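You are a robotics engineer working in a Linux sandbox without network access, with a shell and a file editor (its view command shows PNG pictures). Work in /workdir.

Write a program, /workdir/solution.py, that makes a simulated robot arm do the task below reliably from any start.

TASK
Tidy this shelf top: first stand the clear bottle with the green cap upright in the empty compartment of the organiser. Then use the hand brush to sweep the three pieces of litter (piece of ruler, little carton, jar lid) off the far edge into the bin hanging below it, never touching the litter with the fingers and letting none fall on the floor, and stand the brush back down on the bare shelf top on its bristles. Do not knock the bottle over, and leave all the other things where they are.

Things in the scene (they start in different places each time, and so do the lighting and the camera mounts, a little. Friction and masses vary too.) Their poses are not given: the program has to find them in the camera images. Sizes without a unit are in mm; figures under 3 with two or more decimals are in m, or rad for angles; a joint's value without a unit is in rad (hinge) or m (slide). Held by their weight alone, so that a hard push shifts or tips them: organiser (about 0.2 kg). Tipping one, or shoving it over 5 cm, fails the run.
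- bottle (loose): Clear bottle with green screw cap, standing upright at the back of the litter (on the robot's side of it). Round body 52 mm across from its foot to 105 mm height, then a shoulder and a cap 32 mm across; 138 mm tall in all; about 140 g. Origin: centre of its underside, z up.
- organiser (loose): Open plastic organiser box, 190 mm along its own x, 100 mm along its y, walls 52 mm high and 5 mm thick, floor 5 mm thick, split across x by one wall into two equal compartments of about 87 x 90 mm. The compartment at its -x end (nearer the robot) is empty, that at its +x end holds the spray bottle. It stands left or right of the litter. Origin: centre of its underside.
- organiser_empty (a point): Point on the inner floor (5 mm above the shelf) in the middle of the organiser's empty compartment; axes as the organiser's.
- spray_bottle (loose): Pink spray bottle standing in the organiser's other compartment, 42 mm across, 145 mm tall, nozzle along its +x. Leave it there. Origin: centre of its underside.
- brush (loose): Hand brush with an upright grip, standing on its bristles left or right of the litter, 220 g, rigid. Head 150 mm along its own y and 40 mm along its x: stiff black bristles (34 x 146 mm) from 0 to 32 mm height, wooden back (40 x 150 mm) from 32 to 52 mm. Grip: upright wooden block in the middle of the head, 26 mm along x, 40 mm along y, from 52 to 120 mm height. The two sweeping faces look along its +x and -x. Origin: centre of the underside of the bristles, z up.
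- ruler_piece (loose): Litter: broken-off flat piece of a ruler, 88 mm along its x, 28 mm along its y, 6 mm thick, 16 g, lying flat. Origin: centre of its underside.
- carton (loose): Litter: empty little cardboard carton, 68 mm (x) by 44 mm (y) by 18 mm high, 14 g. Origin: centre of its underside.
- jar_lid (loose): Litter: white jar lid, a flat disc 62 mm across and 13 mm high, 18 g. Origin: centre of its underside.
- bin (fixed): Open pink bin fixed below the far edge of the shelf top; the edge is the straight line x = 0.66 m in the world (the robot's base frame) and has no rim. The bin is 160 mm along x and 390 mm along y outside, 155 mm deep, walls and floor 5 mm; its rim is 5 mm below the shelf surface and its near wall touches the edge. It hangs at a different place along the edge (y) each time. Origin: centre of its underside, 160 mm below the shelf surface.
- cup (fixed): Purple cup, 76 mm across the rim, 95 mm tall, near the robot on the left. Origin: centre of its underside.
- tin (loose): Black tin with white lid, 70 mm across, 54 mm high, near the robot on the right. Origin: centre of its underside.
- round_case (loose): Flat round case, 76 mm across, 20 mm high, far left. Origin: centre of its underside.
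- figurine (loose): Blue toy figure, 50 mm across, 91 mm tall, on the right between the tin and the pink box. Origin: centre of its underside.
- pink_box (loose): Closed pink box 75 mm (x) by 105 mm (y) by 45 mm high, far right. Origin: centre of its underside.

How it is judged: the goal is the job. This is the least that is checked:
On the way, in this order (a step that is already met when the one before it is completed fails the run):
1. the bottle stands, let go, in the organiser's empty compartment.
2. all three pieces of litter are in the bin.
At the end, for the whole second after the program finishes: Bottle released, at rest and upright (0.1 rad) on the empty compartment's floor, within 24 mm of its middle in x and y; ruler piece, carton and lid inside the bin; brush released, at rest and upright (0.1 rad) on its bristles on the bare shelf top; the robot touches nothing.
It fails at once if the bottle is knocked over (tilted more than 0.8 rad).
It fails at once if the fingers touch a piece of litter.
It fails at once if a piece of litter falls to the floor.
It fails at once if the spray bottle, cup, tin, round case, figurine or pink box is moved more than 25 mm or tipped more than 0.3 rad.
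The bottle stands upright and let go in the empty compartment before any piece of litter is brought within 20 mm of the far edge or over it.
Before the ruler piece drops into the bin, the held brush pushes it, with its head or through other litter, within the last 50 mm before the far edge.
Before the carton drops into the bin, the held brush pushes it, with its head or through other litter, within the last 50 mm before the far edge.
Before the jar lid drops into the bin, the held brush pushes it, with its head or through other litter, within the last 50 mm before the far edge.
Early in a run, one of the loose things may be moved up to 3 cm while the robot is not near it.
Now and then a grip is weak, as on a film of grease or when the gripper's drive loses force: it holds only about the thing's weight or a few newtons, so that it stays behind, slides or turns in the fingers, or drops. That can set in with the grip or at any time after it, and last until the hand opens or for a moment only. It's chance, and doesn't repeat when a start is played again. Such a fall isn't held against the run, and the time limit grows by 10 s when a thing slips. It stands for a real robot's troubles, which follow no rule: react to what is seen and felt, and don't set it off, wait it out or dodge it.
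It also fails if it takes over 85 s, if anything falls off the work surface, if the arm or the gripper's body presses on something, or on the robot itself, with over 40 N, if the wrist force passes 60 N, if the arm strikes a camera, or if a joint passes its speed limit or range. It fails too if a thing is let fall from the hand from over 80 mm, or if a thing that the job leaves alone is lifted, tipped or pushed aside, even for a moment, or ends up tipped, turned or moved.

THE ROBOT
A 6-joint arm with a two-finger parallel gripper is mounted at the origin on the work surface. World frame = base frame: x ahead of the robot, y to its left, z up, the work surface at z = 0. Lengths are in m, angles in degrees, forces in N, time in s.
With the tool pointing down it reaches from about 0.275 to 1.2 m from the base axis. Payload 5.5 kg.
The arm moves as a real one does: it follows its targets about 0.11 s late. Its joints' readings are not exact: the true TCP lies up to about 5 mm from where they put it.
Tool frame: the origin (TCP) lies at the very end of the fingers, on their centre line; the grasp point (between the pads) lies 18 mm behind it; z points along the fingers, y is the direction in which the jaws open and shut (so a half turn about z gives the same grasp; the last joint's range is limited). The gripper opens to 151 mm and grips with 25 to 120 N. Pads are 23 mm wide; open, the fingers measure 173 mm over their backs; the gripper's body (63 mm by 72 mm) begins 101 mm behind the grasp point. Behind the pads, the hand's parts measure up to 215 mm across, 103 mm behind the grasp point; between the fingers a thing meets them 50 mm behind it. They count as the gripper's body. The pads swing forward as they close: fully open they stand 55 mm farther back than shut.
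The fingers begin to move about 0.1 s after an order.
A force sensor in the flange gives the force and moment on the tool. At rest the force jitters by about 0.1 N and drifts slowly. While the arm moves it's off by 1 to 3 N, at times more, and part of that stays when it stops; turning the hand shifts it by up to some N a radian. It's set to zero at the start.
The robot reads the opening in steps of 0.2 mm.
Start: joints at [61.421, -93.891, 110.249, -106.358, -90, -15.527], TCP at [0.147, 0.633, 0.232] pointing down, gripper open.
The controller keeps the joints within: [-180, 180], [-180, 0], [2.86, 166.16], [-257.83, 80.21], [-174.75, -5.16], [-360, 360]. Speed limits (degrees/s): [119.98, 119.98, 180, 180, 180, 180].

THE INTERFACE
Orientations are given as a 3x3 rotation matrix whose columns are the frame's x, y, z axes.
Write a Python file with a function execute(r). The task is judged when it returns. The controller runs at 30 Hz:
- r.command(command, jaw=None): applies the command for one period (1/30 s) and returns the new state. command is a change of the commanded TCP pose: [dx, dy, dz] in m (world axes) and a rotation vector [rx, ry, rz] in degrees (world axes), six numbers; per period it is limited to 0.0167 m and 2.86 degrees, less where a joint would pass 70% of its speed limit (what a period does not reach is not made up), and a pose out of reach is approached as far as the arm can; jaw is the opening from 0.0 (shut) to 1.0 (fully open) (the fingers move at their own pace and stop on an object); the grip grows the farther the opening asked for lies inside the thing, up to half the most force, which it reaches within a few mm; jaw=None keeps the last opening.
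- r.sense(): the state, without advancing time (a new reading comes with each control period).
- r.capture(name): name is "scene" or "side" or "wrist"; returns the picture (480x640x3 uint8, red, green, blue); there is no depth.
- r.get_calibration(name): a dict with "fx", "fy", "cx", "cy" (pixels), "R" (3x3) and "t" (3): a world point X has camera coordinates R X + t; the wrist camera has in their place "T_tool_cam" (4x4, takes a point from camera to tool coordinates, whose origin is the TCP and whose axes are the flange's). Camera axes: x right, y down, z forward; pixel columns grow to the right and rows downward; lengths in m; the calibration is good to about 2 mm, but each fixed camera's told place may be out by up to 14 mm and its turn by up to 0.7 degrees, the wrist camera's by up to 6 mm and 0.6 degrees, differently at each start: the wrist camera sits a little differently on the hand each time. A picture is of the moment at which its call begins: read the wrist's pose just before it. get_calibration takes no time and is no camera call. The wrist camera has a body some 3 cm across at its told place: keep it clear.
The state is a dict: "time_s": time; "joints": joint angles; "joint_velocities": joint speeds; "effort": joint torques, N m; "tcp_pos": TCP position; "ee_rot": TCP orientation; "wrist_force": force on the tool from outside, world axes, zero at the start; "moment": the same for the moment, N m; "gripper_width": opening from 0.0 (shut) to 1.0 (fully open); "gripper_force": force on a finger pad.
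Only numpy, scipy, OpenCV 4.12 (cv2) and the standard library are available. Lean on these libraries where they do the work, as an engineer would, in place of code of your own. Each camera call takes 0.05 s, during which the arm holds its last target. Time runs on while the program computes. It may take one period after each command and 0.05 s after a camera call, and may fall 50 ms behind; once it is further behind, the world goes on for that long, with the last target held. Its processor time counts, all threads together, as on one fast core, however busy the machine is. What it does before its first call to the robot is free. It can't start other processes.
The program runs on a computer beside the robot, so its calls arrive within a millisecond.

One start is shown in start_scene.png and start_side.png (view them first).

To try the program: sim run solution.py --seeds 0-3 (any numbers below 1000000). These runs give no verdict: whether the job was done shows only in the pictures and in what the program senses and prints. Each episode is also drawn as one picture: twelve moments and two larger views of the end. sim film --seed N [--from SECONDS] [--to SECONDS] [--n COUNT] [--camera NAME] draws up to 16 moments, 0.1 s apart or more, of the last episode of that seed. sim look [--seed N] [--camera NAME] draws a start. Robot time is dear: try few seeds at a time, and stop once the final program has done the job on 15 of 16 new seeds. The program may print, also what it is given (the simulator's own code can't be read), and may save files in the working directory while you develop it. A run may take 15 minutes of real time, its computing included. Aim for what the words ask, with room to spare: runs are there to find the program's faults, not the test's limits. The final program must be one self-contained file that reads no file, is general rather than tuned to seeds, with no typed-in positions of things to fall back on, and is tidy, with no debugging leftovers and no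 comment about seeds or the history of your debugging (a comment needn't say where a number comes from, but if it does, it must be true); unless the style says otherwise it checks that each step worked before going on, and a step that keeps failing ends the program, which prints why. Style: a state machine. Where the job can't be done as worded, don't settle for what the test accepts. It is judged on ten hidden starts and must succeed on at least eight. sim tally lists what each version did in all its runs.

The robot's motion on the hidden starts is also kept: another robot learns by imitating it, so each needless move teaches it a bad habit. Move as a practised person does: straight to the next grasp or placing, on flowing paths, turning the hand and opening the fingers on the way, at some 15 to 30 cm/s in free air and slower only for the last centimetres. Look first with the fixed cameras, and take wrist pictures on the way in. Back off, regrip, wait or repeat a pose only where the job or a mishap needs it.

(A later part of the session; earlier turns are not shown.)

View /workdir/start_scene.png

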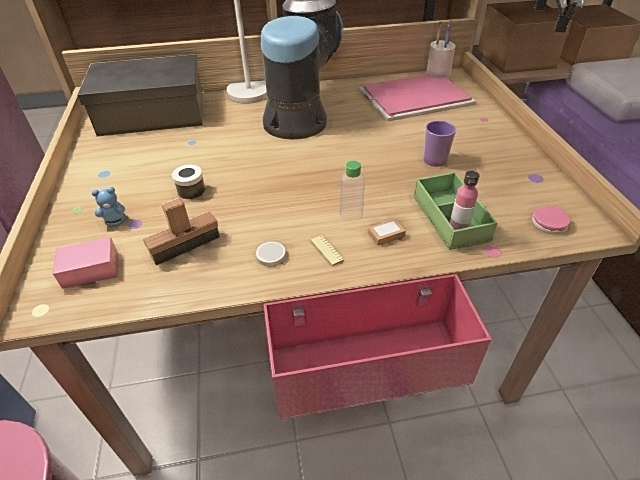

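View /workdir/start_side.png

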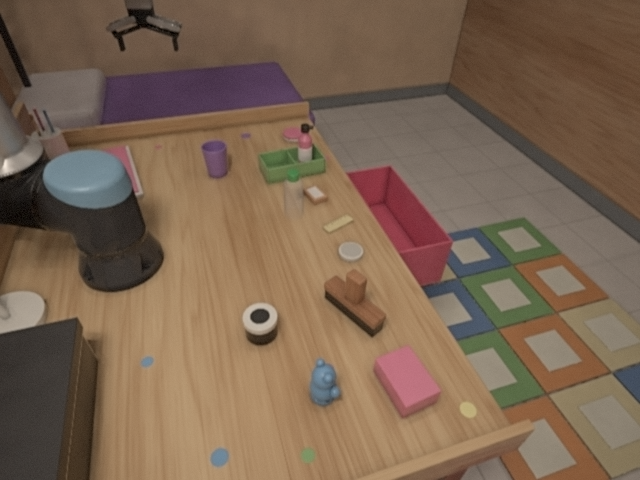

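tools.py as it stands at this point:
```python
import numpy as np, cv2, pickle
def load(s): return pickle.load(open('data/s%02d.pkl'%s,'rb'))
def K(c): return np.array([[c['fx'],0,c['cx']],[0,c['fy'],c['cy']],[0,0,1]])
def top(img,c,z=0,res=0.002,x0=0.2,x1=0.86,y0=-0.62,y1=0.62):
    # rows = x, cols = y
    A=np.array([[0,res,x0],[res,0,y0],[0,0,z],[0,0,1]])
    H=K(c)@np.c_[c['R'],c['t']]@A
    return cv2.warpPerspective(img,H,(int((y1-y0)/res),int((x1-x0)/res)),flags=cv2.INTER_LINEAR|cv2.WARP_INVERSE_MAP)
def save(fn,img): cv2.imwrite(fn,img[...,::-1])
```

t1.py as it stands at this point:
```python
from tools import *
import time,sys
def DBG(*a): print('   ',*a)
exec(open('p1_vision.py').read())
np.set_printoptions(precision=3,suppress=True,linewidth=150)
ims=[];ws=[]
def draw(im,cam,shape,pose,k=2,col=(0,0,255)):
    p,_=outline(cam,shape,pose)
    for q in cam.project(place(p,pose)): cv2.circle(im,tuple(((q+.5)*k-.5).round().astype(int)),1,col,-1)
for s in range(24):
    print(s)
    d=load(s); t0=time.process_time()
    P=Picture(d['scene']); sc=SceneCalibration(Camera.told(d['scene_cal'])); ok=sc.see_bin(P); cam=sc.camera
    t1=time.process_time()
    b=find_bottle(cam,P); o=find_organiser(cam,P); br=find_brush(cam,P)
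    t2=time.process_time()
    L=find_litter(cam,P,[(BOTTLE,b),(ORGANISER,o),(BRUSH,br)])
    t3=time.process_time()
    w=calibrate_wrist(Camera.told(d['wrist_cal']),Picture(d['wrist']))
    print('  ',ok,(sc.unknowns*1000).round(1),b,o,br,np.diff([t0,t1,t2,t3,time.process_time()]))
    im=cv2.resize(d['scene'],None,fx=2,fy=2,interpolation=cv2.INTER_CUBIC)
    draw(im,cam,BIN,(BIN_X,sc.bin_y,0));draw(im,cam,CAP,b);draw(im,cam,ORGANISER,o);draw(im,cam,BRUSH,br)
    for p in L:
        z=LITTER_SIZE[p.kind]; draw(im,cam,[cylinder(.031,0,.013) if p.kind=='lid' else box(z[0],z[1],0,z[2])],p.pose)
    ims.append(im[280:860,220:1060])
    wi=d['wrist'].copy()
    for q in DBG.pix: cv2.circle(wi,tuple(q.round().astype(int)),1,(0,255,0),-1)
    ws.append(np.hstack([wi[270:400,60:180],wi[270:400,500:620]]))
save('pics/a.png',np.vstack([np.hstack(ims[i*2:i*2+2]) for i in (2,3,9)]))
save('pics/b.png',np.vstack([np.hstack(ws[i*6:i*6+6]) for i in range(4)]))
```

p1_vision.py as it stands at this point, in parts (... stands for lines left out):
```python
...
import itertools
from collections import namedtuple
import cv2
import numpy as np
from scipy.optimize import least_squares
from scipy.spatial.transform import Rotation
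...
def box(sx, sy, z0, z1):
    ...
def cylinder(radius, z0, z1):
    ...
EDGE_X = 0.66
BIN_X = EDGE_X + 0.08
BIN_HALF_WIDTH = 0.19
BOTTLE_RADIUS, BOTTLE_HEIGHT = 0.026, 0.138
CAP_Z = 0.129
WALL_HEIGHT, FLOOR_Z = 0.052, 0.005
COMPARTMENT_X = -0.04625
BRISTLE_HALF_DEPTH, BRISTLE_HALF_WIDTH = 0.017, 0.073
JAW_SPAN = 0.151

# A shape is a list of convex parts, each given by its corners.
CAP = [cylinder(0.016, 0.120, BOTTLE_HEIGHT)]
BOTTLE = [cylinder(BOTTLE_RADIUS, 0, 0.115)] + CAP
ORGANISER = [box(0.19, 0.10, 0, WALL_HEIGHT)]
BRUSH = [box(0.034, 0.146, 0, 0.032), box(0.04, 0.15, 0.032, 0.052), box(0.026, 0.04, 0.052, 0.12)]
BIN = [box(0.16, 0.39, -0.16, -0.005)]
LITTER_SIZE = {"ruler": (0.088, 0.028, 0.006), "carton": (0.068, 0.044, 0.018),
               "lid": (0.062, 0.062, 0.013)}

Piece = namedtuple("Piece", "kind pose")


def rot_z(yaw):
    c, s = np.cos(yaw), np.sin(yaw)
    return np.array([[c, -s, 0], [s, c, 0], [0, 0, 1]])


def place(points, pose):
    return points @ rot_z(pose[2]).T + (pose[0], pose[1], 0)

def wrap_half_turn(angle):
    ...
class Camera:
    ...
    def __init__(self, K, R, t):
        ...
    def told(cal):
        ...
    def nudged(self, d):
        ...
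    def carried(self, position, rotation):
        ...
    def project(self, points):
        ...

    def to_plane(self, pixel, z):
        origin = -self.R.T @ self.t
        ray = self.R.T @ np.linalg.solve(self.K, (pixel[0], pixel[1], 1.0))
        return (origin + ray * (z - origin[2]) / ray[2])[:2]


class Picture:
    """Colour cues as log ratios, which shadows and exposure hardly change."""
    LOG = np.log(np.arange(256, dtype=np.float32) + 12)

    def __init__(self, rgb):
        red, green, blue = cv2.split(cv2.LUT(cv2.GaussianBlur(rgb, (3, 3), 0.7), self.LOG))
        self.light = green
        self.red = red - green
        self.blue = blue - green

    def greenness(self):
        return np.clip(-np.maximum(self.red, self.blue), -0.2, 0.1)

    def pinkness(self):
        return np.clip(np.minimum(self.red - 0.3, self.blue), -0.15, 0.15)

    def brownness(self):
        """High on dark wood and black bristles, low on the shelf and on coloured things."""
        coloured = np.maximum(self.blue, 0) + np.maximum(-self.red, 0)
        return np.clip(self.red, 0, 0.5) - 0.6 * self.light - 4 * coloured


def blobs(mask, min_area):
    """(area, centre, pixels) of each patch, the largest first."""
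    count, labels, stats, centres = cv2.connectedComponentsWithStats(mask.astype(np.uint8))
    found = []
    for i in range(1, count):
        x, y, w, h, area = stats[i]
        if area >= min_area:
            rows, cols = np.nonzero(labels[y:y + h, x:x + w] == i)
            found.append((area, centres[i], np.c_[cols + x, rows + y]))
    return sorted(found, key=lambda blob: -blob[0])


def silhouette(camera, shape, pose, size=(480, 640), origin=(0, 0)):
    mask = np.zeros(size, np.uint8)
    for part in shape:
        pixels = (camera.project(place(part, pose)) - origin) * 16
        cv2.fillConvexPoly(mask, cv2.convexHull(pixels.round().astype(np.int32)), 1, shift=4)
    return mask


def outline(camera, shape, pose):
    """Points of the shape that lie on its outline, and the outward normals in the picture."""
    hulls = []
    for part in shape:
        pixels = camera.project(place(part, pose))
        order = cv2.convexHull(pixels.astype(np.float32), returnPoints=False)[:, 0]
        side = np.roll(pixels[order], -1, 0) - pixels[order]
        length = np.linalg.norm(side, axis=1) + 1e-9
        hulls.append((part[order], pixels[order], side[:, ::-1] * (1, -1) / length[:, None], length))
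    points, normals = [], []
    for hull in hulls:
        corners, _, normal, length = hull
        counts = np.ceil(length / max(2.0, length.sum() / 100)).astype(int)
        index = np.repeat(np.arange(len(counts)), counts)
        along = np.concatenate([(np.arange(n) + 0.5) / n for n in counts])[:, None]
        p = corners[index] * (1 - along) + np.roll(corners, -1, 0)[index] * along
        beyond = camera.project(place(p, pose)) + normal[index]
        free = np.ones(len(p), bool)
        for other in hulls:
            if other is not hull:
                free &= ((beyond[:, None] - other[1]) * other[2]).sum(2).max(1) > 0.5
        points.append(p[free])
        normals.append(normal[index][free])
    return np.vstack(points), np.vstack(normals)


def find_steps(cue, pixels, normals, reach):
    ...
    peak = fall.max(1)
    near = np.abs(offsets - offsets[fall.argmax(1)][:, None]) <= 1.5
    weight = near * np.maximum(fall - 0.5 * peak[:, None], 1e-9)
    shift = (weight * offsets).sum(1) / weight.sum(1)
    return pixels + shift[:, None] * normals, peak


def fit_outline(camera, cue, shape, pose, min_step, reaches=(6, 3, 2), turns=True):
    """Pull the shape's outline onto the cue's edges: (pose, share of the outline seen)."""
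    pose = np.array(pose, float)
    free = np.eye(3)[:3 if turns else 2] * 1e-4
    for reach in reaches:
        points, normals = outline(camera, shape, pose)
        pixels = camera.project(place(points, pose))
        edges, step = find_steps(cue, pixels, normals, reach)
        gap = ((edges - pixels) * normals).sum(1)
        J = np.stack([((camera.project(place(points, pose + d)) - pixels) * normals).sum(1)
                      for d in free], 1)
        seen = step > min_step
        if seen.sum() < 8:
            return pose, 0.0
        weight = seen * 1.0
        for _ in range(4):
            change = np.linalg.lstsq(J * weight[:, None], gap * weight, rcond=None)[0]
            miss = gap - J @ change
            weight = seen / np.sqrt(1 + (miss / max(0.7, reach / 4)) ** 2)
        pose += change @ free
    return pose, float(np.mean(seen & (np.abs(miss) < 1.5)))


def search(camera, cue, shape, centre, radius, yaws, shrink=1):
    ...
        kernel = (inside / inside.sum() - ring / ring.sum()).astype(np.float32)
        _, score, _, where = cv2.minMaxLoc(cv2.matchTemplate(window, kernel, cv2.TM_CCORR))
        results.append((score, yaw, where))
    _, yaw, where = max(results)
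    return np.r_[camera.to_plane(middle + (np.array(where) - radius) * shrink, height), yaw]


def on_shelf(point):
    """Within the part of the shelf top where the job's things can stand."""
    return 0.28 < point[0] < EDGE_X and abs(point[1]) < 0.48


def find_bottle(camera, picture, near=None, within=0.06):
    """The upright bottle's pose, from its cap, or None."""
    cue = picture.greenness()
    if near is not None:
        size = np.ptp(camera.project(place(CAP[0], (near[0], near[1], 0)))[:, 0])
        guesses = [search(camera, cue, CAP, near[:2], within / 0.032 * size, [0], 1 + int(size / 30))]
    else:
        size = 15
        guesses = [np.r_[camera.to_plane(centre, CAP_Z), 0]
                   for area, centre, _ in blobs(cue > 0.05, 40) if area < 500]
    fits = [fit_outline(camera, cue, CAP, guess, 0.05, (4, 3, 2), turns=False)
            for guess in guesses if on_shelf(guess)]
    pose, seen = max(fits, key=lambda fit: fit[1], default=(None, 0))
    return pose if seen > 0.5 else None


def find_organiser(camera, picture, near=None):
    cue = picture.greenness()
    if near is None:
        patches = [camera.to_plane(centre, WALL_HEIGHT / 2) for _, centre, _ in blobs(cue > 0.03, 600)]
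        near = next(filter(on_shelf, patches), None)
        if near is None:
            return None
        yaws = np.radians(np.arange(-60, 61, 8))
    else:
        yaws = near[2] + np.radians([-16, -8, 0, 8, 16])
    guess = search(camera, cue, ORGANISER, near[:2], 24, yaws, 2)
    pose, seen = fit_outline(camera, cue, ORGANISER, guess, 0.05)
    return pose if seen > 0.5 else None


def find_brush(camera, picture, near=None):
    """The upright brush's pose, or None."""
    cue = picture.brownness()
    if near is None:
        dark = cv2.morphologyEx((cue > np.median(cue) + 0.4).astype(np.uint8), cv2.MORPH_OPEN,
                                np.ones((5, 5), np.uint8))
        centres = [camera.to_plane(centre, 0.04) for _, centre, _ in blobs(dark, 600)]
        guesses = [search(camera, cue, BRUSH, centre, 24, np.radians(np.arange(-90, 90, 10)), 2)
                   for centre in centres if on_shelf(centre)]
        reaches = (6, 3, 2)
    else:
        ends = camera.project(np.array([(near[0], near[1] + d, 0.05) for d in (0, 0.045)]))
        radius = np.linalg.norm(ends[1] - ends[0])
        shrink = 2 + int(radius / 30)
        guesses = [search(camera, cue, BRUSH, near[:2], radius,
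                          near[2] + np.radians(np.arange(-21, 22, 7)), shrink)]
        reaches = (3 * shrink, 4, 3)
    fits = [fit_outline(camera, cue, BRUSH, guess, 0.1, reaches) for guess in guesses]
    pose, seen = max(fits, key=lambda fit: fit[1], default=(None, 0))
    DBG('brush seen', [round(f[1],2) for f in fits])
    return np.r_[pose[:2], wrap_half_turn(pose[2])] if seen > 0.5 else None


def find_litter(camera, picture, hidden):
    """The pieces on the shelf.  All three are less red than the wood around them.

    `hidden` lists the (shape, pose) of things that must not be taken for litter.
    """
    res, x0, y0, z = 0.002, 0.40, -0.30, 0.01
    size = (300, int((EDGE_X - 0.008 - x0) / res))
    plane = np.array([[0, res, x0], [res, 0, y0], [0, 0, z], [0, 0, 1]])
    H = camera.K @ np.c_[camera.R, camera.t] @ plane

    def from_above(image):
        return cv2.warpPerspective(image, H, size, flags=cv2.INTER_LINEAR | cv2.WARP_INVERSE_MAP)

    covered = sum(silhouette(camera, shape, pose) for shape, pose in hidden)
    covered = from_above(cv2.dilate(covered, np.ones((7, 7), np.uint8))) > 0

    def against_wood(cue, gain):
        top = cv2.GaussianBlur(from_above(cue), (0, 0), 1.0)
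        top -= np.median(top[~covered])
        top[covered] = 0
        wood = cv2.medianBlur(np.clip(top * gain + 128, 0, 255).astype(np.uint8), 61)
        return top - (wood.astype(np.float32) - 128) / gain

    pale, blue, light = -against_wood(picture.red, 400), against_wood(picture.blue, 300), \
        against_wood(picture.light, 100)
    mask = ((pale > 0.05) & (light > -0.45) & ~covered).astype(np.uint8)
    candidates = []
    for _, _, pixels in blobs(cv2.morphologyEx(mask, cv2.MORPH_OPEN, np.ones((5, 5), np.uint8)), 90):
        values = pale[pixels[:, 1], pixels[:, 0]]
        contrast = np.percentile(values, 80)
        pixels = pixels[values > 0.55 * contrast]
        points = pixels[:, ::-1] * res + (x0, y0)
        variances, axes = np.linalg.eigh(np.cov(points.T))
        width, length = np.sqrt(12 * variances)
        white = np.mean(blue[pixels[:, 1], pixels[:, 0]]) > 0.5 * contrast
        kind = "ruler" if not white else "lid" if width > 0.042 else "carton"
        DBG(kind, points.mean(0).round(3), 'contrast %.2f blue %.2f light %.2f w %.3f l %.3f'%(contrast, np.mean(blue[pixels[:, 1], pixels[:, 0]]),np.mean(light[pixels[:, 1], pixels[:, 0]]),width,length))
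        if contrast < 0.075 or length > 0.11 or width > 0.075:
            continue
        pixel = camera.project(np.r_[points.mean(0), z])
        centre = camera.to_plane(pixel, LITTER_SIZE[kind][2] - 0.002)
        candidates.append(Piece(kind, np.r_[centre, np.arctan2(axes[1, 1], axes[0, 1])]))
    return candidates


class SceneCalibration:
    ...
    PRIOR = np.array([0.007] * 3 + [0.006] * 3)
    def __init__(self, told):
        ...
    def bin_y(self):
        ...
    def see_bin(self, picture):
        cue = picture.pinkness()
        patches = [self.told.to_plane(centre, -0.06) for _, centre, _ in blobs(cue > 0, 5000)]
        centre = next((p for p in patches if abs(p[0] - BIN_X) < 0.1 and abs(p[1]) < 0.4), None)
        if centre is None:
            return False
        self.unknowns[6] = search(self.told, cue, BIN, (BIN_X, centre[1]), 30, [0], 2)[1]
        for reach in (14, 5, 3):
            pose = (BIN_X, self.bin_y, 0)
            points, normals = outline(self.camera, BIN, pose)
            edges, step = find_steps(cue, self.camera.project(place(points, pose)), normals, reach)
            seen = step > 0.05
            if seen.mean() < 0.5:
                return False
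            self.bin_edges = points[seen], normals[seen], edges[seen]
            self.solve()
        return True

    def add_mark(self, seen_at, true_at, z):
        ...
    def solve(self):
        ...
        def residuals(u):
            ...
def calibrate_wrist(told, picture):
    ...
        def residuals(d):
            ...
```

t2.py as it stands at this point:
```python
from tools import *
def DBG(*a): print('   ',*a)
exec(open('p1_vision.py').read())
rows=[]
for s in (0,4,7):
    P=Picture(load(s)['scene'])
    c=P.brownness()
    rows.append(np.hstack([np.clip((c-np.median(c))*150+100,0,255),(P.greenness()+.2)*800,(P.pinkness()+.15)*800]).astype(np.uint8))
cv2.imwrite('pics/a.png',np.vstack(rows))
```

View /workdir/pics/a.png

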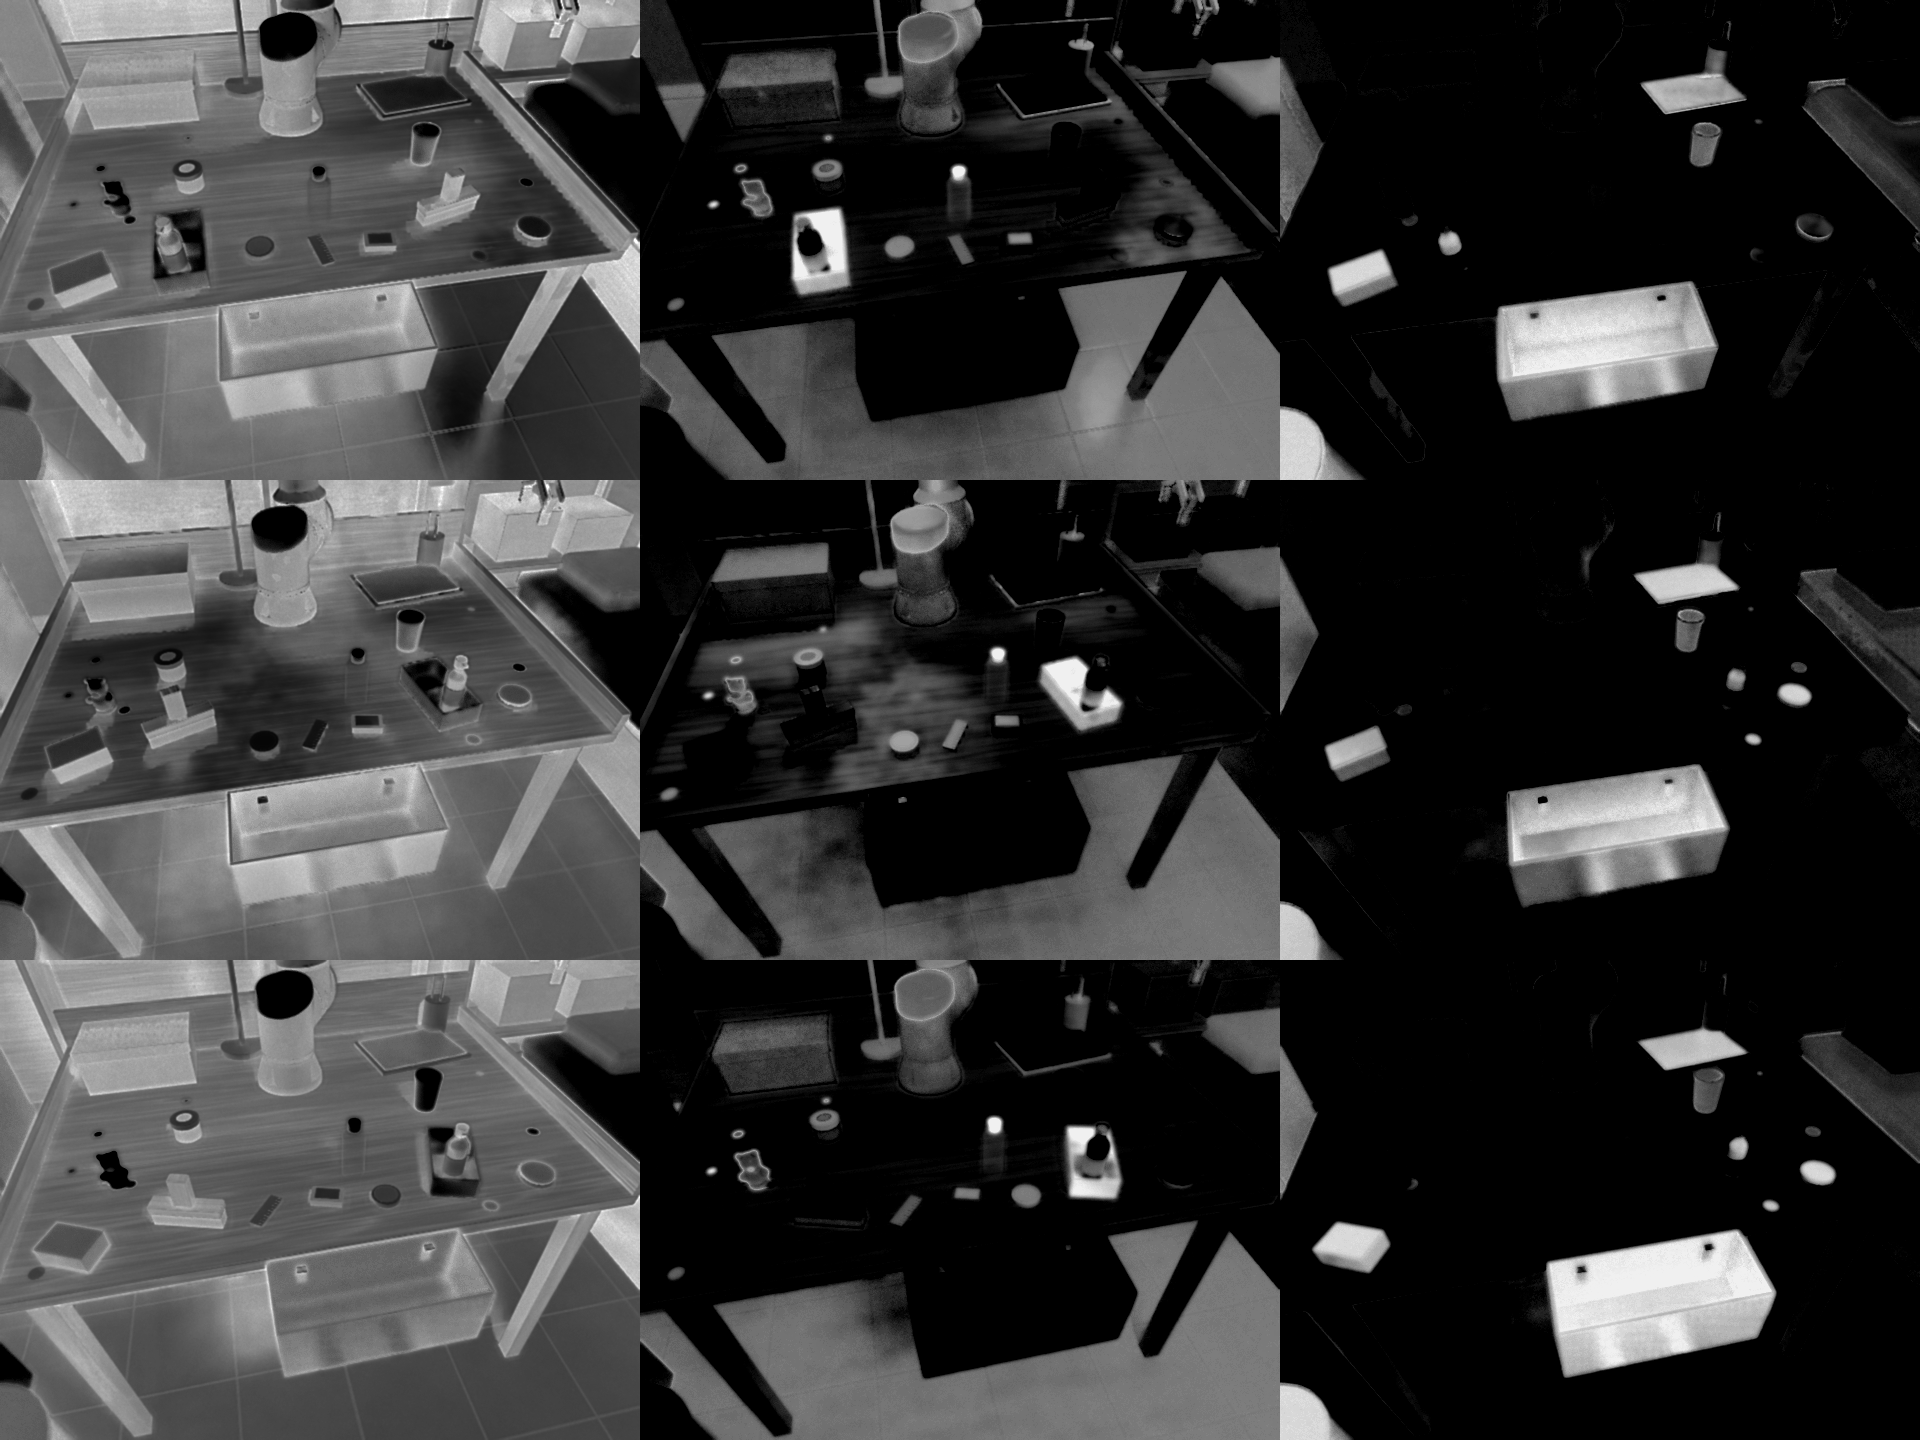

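```bash
cd /workdir; python3 - <<'E'
s=open('p1_vision.py').read()
a=s.index('class Picture'); b=s.index('def blobs')
s=s[:a]+'''class Picture:
    """Colour cues.  The log ratios `red` and `blue` hardly change in shadow."""
    LOG = np.log(np.arange(256, dtype=np.float32) + 12)

    def __init__(self, rgb):
        self.rgb = cv2.GaussianBlur(rgb, (3, 3), 0.7)
        red, green, blue = cv2.split(cv2.LUT(self.rgb, self.LOG))
        self.light = green
        self.red = red - green
        self.blue = blue - green

    def greenness(self):
        return np.clip(-np.maximum(self.red, self.blue), -0.2, 0.1)

    def pinkness(self):
        return np.clip(np.minimum(self.red - 0.3, self.blue), -0.15, 0.15)

    def brownness(self):
        """High on dark wood and black bristles, low on the shelf and on blue or green things."""
        coloured = np.maximum(self.blue, 0) + np.maximum(-self.red, 0)
        return np.clip(self.red, 0, 0.5) - 0.6 * self.light - 4 * coloured

    def mix(self, *weights):
        """A linear blend of red, green and blue: blur does not shift its edges."""
        return cv2.transform(self.rgb.astype(np.float32), np.array([weights]) / 255)


'''+s[b:]
s=s.replace('''    fits = [fit_outline(camera, cue, CAP, guess, 0.05, (4, 3, 2), turns=False)''','''    fits = [fit_outline(camera, picture.mix(-1, 1, 0), CAP, guess, 0.025, (4, 3, 2), turns=False)''')
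s=s.replace('fit_outline(camera, cue, ORGANISER, guess, 0.05)','fit_outline(camera, picture.mix(-1, 1, 0), ORGANISER, guess, 0.025)')
s=s.replace('''        for reach in (14, 5, 3):''','''        cue = picture.mix(1, -2, 1)
        for reach in (14, 5, 3):''').replace("seen = step > 0.05\n","seen = step > 0.03\n")
s=s.replace('''        dark = cv2.morphologyEx((cue > np.median(cue) + 0.4).astype(np.uint8), cv2.MORPH_OPEN,
                                np.ones((5, 5), np.uint8))
        centres = [camera.to_plane(centre, 0.04) for _, centre, _ in blobs(dark, 600)]''','''        shelf = silhouette(camera, [box(0.3, 0.9, 0, 0)], (EDGE_X - 0.16, 0, 0)) > 0
        dark = cv2.morphologyEx((cue > np.median(cue[shelf]) + 0.4).astype(np.uint8), cv2.MORPH_OPEN,
                                np.ones((5, 5), np.uint8))
        centres = [camera.to_plane(centre, 0.04) for _, centre, _ in blobs(dark & shelf, 400)]''')
s=s.replace("    pose, seen = max(fits, key=lambda fit: fit[1], default=(None, 0))\n    return pose if","    pose, seen = max(fits, key=lambda fit: fit[1], default=(None, 0))\n    DBG('cap seen', [round(f[1],2) for f in fits])\n    return pose if")
s=s.replace("ORGANISER, guess, 0.025)\n","ORGANISER, guess, 0.025)\n    DBG('org seen', round(seen,2))\n")
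open('p1_vision.py','w').write(s)
E
OMP_NUM_THREADS=1 python3 t1.py
```

```text
0
    cap seen [1.0]
    org seen 1.0
    brush seen [0.52]
    lid [ 0.526 -0.134] contrast 0.15 blue 0.14 light 0.13 w 0.052 l 0.056
    ruler [ 0.555 -0.006] contrast 0.11 blue -0.02 light 0.17 w 0.027 l 0.085
    carton [0.545 0.127] contrast 0.16 blue 0.15 light 0.29 w 0.029 l 0.048
    wrist 0.94 [-2.1 -2.5 -1.4  0.6 -0.3 -4.8]
   True [  0.2   9.3   6.7   5.7   2.4  -0.3 -30.5] [0.449 0.008 0.   ] [ 0.522 -0.296  0.072] [0.491 0.299 0.38 ] [0.017 0.03  0.006 0.011]
1
    cap seen [1.0]
    org seen 1.0
    brush seen [0.74]
    lid [0.529 0.136] contrast 0.11 blue 0.19 light 0.14 w 0.052 l 0.054
    carton [0.567 0.003] contrast 0.09 blue 0.05 light 0.11 w 0.023 l 0.079
    carton [ 0.547 -0.127] contrast 0.13 blue 0.20 light 0.17 w 0.026 l 0.046
    wrist 0.92 [ 3.1 -1.3 -2.   0.5 -2.2 -4.4]
   True [-0.7 -5.5 -0.5 -2.6 -0.7 -4.  53.7] [ 0.427 -0.026  0.   ] [ 0.5   -0.293  0.196] [0.528 0.289 0.239] [0.015 0.029 0.006 0.01 ]
2
    cap seen [0.68, 1.0]
    org seen 0.9
    brush seen [0.81, 0.81]
    lid [0.537 0.02 ] contrast 0.15 blue 0.19 light 0.11 w 0.053 l 0.054
    ruler [0.534 0.12 ] contrast 0.13 blue 0.02 light 0.15 w 0.024 l 0.081
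    carton [ 0.531 -0.113] contrast 0.19 blue 0.19 light 0.24 w 0.030 l 0.048
    wrist 0.93 [-1.6 -2.8 -4.1  0.7  1.4  5.8]
   True [  0.4  -0.6  -4.2   0.9  -0.   -5.3 -14.6] [0.454 0.056 0.   ] [ 0.477 -0.29  -0.179] [0.485 0.307 0.032] [0.015 0.041 0.005 0.01 ]
3
    cap seen [1.0]
    org seen 0.9
    brush seen [0.83]
    lid [ 0.525 -0.108] contrast 0.12 blue 0.17 light 0.05 w 0.051 l 0.057
    ruler [0.53  0.128] contrast 0.08 blue -0.00 light 0.09 w 0.021 l 0.082
    carton [0.553 0.005] contrast 0.13 blue 0.20 light 0.16 w 0.028 l 0.047
    wrist 0.92 [-0.7  0.7  0.4  1.2 -0.5 -1.3]
   True [ -0.2  -3.6  -2.1  -1.2  -1.4  -2.7 -29.7] [0.433 0.04  0.   ] [ 0.51   0.283 -0.017] [ 0.481 -0.286 -0.248] [0.016 0.029 0.006 0.008]
4
    cap seen [0.38, 1.0]
    org seen 0.92
    brush seen [0.34]
Traceback (most recent call last):
  File "/workdir/t1.py", line 17, in <module>
    L=find_litter(cam,P,[(BOTTLE,b),(ORGANISER,o),(BRUSH,br)])
  File "<string>", line 310, in find_litter
  File "<string>", line 310, in <genexpr>
  File "<string>", line 143, in silhouette
  File "<string>", line 57, in place
TypeError: 'NoneType' object is not subscriptable
```

```bash
cd /workdir; sed -i 's/kind = "ruler" if not white else "lid" if width > 0.042 else "carton"/kind = "lid" if width > 0.041 else "carton" if white and length < 0.064 else "ruler"/' p1_vision.py
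cat > t2.py <<'E'
from tools import *
def DBG(*a): print('   ',*a)
exec(open('p1_vision.py').read().replace("wrap_half_turn(pose[2])] if seen > 0.5","wrap_half_turn(pose[2])] if seen > 0.1"))
rows=[]
for s in (0,4,7,1,6,18):
    d=load(s);P=Picture(d['scene']); sc=SceneCalibration(Camera.told(d['scene_cal'])); ok=sc.see_bin(P); cam=sc.camera
    br=find_brush(cam,P); k=5
    c=P.brownness(); c=np.dstack([np.clip((c-np.median(c))*150+100,0,255).astype(np.uint8)]*3)
    o=[]
    for im in (d['scene'],c):
        im=cv2.resize(im,None,fx=k,fy=k,interpolation=cv2.INTER_CUBIC)
        p,_=outline(cam,BRUSH,br)
        for q in cam.project(place(p,br)): cv2.circle(im,tuple(((q+.5)*k-.5).round().astype(int)),1,(0,0,255),-1)
        u,v=(cam.project(np.r_[br[:2],.05])*k).astype(int)
        o.append(im[v-200:v+200,u-240:u+240])
    rows.append(np.hstack(o))
save('pics/a.png',np.vstack([np.hstack(rows[i*2:i*2+2]) for i in range(3)]))
E
python3 t2.py
```

View /workdir/pics/a.png

```text
    brush seen [0.52]
    brush seen [0.34]
    brush seen [0.87]
    brush seen [0.74]
    brush seen [0.49, 0.56]
    brush seen [0.59]
```

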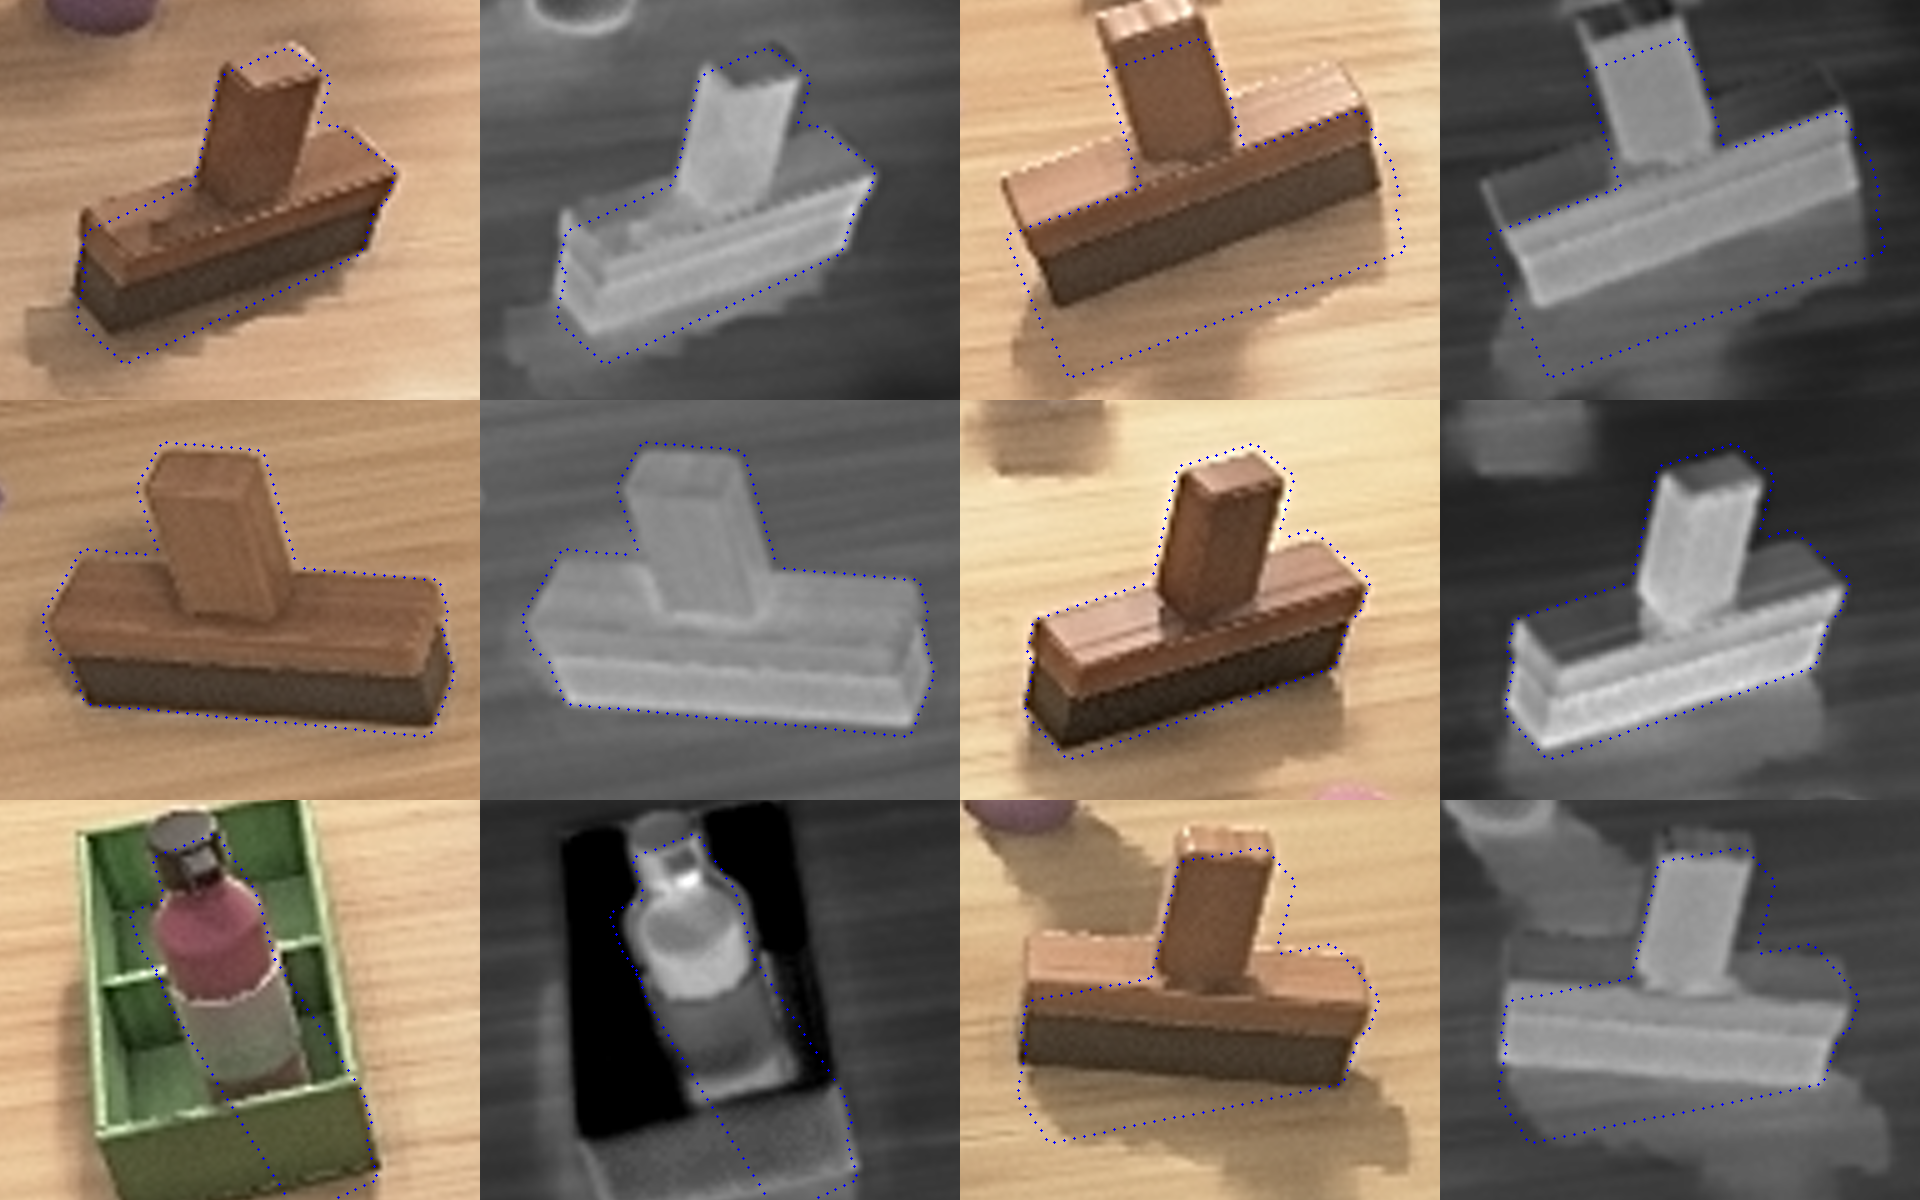

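```bash
cd /workdir; python3 - <<'E'
s=open('p1_vision.py').read()
a=s.index('    def brownness'); b=s.index('    def mix')
s=s[:a]+s[b:]
s=s.replace('''BRUSH = [box(0.034, 0.146, 0, 0.032), box(0.04, 0.15, 0.032, 0.052), box(0.026, 0.04, 0.052, 0.12)]''','''BRISTLES = [box(0.034, 0.146, 0, 0.032)]
BRUSH_WOOD = [box(0.04, 0.15, 0.032, 0.052), box(0.026, 0.04, 0.052, 0.12)]
BRUSH = BRISTLES + BRUSH_WOOD''')
s=s.replace('''Piece = namedtuple("Piece", "kind pose")
''','''Piece = namedtuple("Piece", "kind pose")
# How a shape shows in a picture: `cue` is higher on it than around it, by `min_step` at its
# outline, except where the parts in `cover` stand in front of it.
Layer = namedtuple("Layer", "cue shape min_step cover", defaults=(0.025, []))
''')
s=s.replace("def outline(camera, shape, pose):","def outline(camera, shape, pose, cover=()):").replace("    hulls = []\n    for part in shape:","    hulls = []\n    for part in (*shape, *cover):").replace("    for hull in hulls:\n        corners","    for hull in hulls[:len(shape)]:\n        corners")
a=s.index('def fit_outline'); b=s.index('def on_shelf')
s=s[:a]+'''def fit_outline(camera, layers, pose, reaches=(6, 3, 2), turns=True):
    """Pull the outlines onto the cues' edges: (pose, share of the outlines seen there)."""
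    pose = np.array(pose, float)
    free = np.eye(3)[:3 if turns else 2] * 1e-4
    for reach in reaches:
        rows = []
        for layer in layers:
            points, normals = outline(camera, layer.shape, pose, layer.cover)
            if len(points):
                pixels = camera.project(place(points, pose))
                edges, step = find_steps(layer.cue, pixels, normals, reach)
                moved = [camera.project(place(points, pose + d)) for d in free]
                rows.append(np.column_stack([step > layer.min_step] + [
                    ((p - pixels) * normals).sum(1) for p in [edges] + moved]))
        rows = np.vstack(rows)
        seen, gap, J = rows[:, 0], rows[:, 1], rows[:, 2:]
        if seen.sum() < 8:
            return pose, 0.0
        weight = seen
        for _ in range(4):
            change = np.linalg.lstsq(J * weight[:, None], gap * weight, rcond=None)[0]
            miss = gap - J @ change
            weight = seen / np.sqrt(1 + (miss / max(0.7, reach / 4)) ** 2)
        pose += change @ free
    return pose, float(np.mean(seen * (np.abs(miss) < 0.6 * reach)))


def search(camera, layers, centre, radius, yaws, shrink=1):
    """The pose within `radius` pixels of `centre` whose silhouettes stand out best."""
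    corners = np.vstack([part for layer in layers for part in layer.shape])
    height = corners[:, 2].mean()
    middle = camera.project(np.array([centre[0], centre[1], height]))
    extent = max(np.abs(camera.project(place(corners, (*centre, yaw))) - middle).max() for yaw in yaws)
    small = Camera(np.diag([1 / shrink, 1 / shrink, 1]) @ camera.K, camera.R, camera.t)
    half, radius = int(extent / shrink) + 5, int(radius / shrink)
    size, origin = (2 * half + 1,) * 2, middle / shrink - half
    to_picture = np.c_[np.eye(2), origin - radius] * shrink
    windows = [cv2.warpAffine(layer.cue, to_picture, (2 * (half + radius) + 1,) * 2,
                              flags=cv2.INTER_LINEAR | cv2.WARP_INVERSE_MAP,
                              borderMode=cv2.BORDER_REPLICATE) for layer in layers]
    results = []
    for yaw in yaws:
        scores = 0
        for layer, window in zip(layers, windows):
            inside = silhouette(small, layer.shape, (*centre, yaw), size, origin)
            inside[silhouette(small, layer.cover, (*centre, yaw), size, origin) > 0] = 0
            ring = cv2.dilate(inside, np.ones((7, 7), np.uint8)) - inside
            kernel = inside - ring * (inside.sum() / max(ring.sum(), 1))
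            scores = scores + cv2.matchTemplate(window, kernel.astype(np.float32), cv2.TM_CCORR)
        _, score, _, where = cv2.minMaxLoc(scores)
        results.append((score, yaw, where))
    _, yaw, where = max(results)
    return np.r_[camera.to_plane(middle + (np.array(where) - radius) * shrink, height), yaw]


'''+s[b:]
a=s.index('def find_bottle'); b=s.index('def find_litter')
s=s[:a]+'''def pixels_across(camera, point, z, length):
    return length * camera.K[0, 0] / (camera.R @ (point[0], point[1], z) + camera.t)[2]


def best_fit(fits, min_seen):
    pose, seen = max(fits, key=lambda fit: fit[1], default=(None, 0))
    DBG('seen', [round(f[1],2) for f in fits])
    return pose if seen > min_seen else None


def find_bottle(camera, picture, near=None, within=0.05):
    """The upright bottle's pose, from its cap, or None."""
    green = picture.greenness()
    if near is None:
        guesses = [np.r_[camera.to_plane(centre, CAP_Z), 0]
                   for area, centre, _ in blobs(green > 0.05, 40) if area < 500]
        scale = 1
    else:
        scale = 1 + int(pixels_across(camera, near, CAP_Z, 0.032) / 30)
        guesses = [search(camera, [Layer(green, CAP)], near[:2],
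                          pixels_across(camera, near, CAP_Z, within), [0], scale)]
    layers = [Layer(picture.mix(-1, 1, 0), CAP)]
    return best_fit([fit_outline(camera, layers, guess, (3 + scale, 2 + scale, 1 + scale), turns=False)
                     for guess in guesses if on_shelf(guess)], 0.6)


def find_organiser(camera, picture, near=None):
    green = picture.greenness()
    if near is None:
        patches = [camera.to_plane(centre, WALL_HEIGHT / 2) for _, centre, _ in blobs(green > 0.03, 600)]
        near = next(filter(on_shelf, patches), None)
        if near is None:
            return None
        yaws = np.radians(np.arange(-60, 61, 8))
    else:
        yaws = near[2] + np.radians([-16, -8, 0, 8, 16])
    guess = search(camera, [Layer(green, ORGANISER)], near[:2], 24, yaws, 2)
    return best_fit([fit_outline(camera, [Layer(picture.mix(-1, 1, 0), ORGANISER)], guess)], 0.55)


def find_brush(camera, picture, near=None):
    """The upright brush's pose, from its reddish wood and black bristles, or None."""
    wood = np.clip(picture.red - 2 * np.maximum(picture.blue + 0.1, 0), 0.1, 0.6)
    black = -0.3 * (picture.light + picture.red + 2 * np.maximum(-picture.red, 0))
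    layers = [Layer(wood, BRUSH_WOOD, 0.015), Layer(black, BRISTLES, 0.04, BRUSH_WOOD)]
    if near is None:
        shelf = silhouette(camera, [box(0.3, 0.9, 0, 0)], (EDGE_X - 0.16, 0, 0)) > 0
        dark = (black > np.median(black[shelf]) + 0.22) & (picture.blue < 0) & (picture.red > 0)
        centres = [camera.to_plane(centre, 0.03) for _, centre, _ in blobs(dark & shelf, 250)]
        guesses = [search(camera, layers, centre, 24, np.radians(np.arange(-90, 90, 10)), 2)
                   for centre in centres if on_shelf(centre)]
        scale = 2
    else:
        radius = pixels_across(camera, near, 0.05, 0.045)
        scale = 2 + int(radius / 30)
        guesses = [search(camera, layers, near[:2], radius,
                          near[2] + np.radians(np.arange(-21, 22, 7)), scale)]
    pose = best_fit([fit_outline(camera, layers, guess, (2 * scale, scale + 1, scale + 1))
                     for guess in guesses], 0.55)
    return None if pose is None else np.r_[pose[:2], wrap_half_turn(pose[2])]


'''+s[b:]
s=s.replace("search(self.told, cue, BIN, (","search(self.told, [Layer(cue, BIN)], (")
open('p1_vision.py','w').write(s)
E
OMP_NUM_THREADS=1 python3 t1.py
```

```text
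0
    seen [1.0]
    seen [0.96]
    seen [0.82]
    lid [ 0.526 -0.134] contrast 0.15 blue 0.14 light 0.13 w 0.052 l 0.056
    ruler [ 0.555 -0.006] contrast 0.11 blue -0.02 light 0.17 w 0.027 l 0.085
    carton [0.545 0.127] contrast 0.16 blue 0.15 light 0.29 w 0.030 l 0.048
    wrist 0.94 [-2.1 -2.5 -1.4  0.6 -0.3 -4.8]
   True [  0.2   9.3   6.7   5.7   2.4  -0.3 -30.5] [0.449 0.008 0.   ] [ 0.522 -0.296  0.072] [0.482 0.303 0.295] [0.02  0.041 0.006 0.012]
1
    seen [0.95]
    seen [1.0]
    seen [0.75]
    lid [0.529 0.136] contrast 0.11 blue 0.19 light 0.14 w 0.051 l 0.054
    ruler [0.567 0.003] contrast 0.09 blue 0.05 light 0.11 w 0.023 l 0.079
    carton [ 0.547 -0.127] contrast 0.13 blue 0.20 light 0.17 w 0.026 l 0.046
    wrist 0.92 [ 3.1 -1.3 -2.   0.5 -2.2 -4.4]
   True [-0.7 -5.5 -0.5 -2.6 -0.7 -4.  53.7] [ 0.427 -0.026  0.   ] [ 0.5   -0.293  0.196] [0.529 0.289 0.243] [0.015 0.038 0.006 0.009]
2
    seen [0.57, 1.0]
    seen [0.9]
    seen [0.87]
    lid [0.537 0.02 ] contrast 0.15 blue 0.19 light 0.11 w 0.053 l 0.054
    ruler [0.534 0.12 ] contrast 0.13 blue 0.02 light 0.15 w 0.024 l 0.081
    carton [ 0.531 -0.113] contrast 0.19 blue 0.19 light 0.24 w 0.030 l 0.048
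    wrist 0.93 [-1.6 -2.8 -4.1  0.7  1.4  5.8]
   True [  0.4  -0.6  -4.2   0.9  -0.   -5.3 -14.6] [0.454 0.056 0.   ] [ 0.477 -0.29  -0.179] [0.488 0.306 0.002] [0.012 0.036 0.005 0.01 ]
3
    seen [1.0]
    seen [0.89]
    seen [0.82]
    lid [ 0.525 -0.108] contrast 0.12 blue 0.17 light 0.05 w 0.051 l 0.057
    ruler [0.53  0.128] contrast 0.08 blue -0.00 light 0.09 w 0.021 l 0.082
    carton [0.553 0.005] contrast 0.13 blue 0.20 light 0.16 w 0.028 l 0.047
    wrist 0.92 [-0.7  0.7  0.4  1.2 -0.5 -1.3]
   True [ -0.2  -3.6  -2.1  -1.2  -1.4  -2.7 -29.7] [0.433 0.04  0.   ] [ 0.51   0.283 -0.018] [ 0.484 -0.286 -0.218] [0.012 0.036 0.006 0.009]
4
    seen [0.36, 1.0]
    seen [0.91]
    seen [0.73, 0.31]
    lid [ 0.551 -0.112] contrast 0.12 blue 0.18 light 0.16 w 0.051 l 0.053
    ruler [ 0.551 -0.002] contrast 0.09 blue 0.04 light 0.13 w 0.025 l 0.082
    carton [0.531 0.117] contrast 0.14 blue 0.16 light 0.19 w 0.030 l 0.048
    wrist 0.4 [ 1.5  3.8  1.7  2.  -6.2 -7.4]
   True [ 0.6  8.   3.6  5.3 -1.3 -2.5  0.8] [0.453 0.11  0.   ] [0.485 0.297 0.175] [ 0.481 -0.284  0.401] [0.011 0.059 0.006 0.011]
5
    seen [1.0]
    seen [0.87]
    seen [0.75]
    lid [0.559 0.105] contrast 0.10 blue 0.16 light 0.06 w 0.052 l 0.054
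    ruler [ 0.551 -0.134] contrast 0.10 blue -0.01 light 0.14 w 0.025 l 0.083
    carton [0.543 0.005] contrast 0.11 blue 0.17 light 0.19 w 0.027 l 0.046
    wrist 0.86 [-2.3  5.5 -3.6  2.9  0.1  4.1]
   True [-0.3  1.8  3.8 -0.2 -1.  -2.8 31. ] [ 0.434 -0.007  0.   ] [ 0.496  0.275 -0.059] [ 0.472 -0.315  0.126] [0.012 0.039 0.005 0.009]
6
    seen [1.0]
    seen [1.0]
    seen [0.83]
    lid [0.554 0.   ] contrast 0.12 blue 0.13 light 0.18 w 0.051 l 0.052
    ruler [ 0.557 -0.133] contrast 0.09 blue -0.00 light 0.11 w 0.023 l 0.080
    carton [0.523 0.122] contrast 0.14 blue 0.12 light 0.18 w 0.029 l 0.047
    wrist 0.93 [-2.  -0.3  1.9  0.8  1.  -4.5]
   True [ -1.1  -0.5   7.2  -0.5  -0.   -6.7 -19. ] [ 0.426 -0.077  0.   ] [ 0.495 -0.29   0.115] [ 0.501  0.306 -0.536] [0.011 0.036 0.005 0.009]
7
    seen [0.61, 1.0]
    seen [0.72]
    seen [0.91]
    lid [0.551 0.128] contrast 0.16 blue 0.18 light 0.14 w 0.052 l 0.060
    ruler [ 0.539 -0.126] contrast 0.11 blue 0.00 light 0.13 w 0.027 l 0.084
    carton [0.517 0.007] contrast 0.16 blue 0.18 light 0.25 w 0.031 l 0.050
    wrist 0.92 [ 0.6  0.3 -0.7  1.2 -1.3 -4.2]
   True [ 0.7  2.6 -2.1  5.   2.6  1.1 52.3] [0.452 0.081 0.   ] [ 0.491  0.295 -0.309] [ 0.529 -0.281 -0.325] [0.013 0.042 0.006 0.008]
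8
    seen [1.0]
    seen [0.88]
    seen [0.59, 0.42]
    lid [ 0.559 -0.135] contrast 0.10 blue 0.15 light 0.06 w 0.051 l 0.052
    ruler [ 0.53  -0.012] contrast 0.10 blue 0.01 light 0.11 w 0.023 l 0.081
    carton [0.541 0.12 ] contrast 0.15 blue 0.16 light 0.16 w 0.027 l 0.045
    wrist 0.93 [ 0.9 -0.7 -1.1  1.2 -0.2  5.1]
   True [-1.4 -6.5  5.1 -7.3  1.1  4.4 54.4] [0.432 0.02  0.   ] [ 0.522  0.301 -0.048] [ 0.497 -0.311 -0.35 ] [0.011 0.055 0.005 0.008]
9
    seen [1.0]
    seen [1.0]
    seen [0.66]
    lid [0.56  0.118] contrast 0.11 blue 0.17 light 0.11 w 0.051 l 0.053
    ruler [0.565 0.013] contrast 0.11 blue 0.03 light 0.15 w 0.025 l 0.081
    carton [ 0.528 -0.109] contrast 0.19 blue 0.19 light 0.32 w 0.030 l 0.049
    wrist 0.94 [-2.9  1.1 -1.   1.3  2.  -0.9]
   True [  0.7   4.   -1.4   2.1  -0.8  -5.1 -20.2] [0.435 0.057 0.   ] [ 0.537 -0.301  0.213] [ 0.519  0.307 -0.041] [0.011 0.036 0.005 0.008]
10
    seen [0.43, 0.53]
    seen [1.0]
    seen [0.64, 0.38]
Traceback (most recent call last):
  File "/workdir/t1.py", line 17, in <module>
    L=find_litter(cam,P,[(BOTTLE,b),(ORGANISER,o),(BRUSH,br)])
  File "<string>", line 323, in find_litter
  File "<string>", line 323, in <genexpr>
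  File "<string>", line 143, in silhouette
  File "<string>", line 62, in place
TypeError: 'NoneType' object is not subscriptable
```

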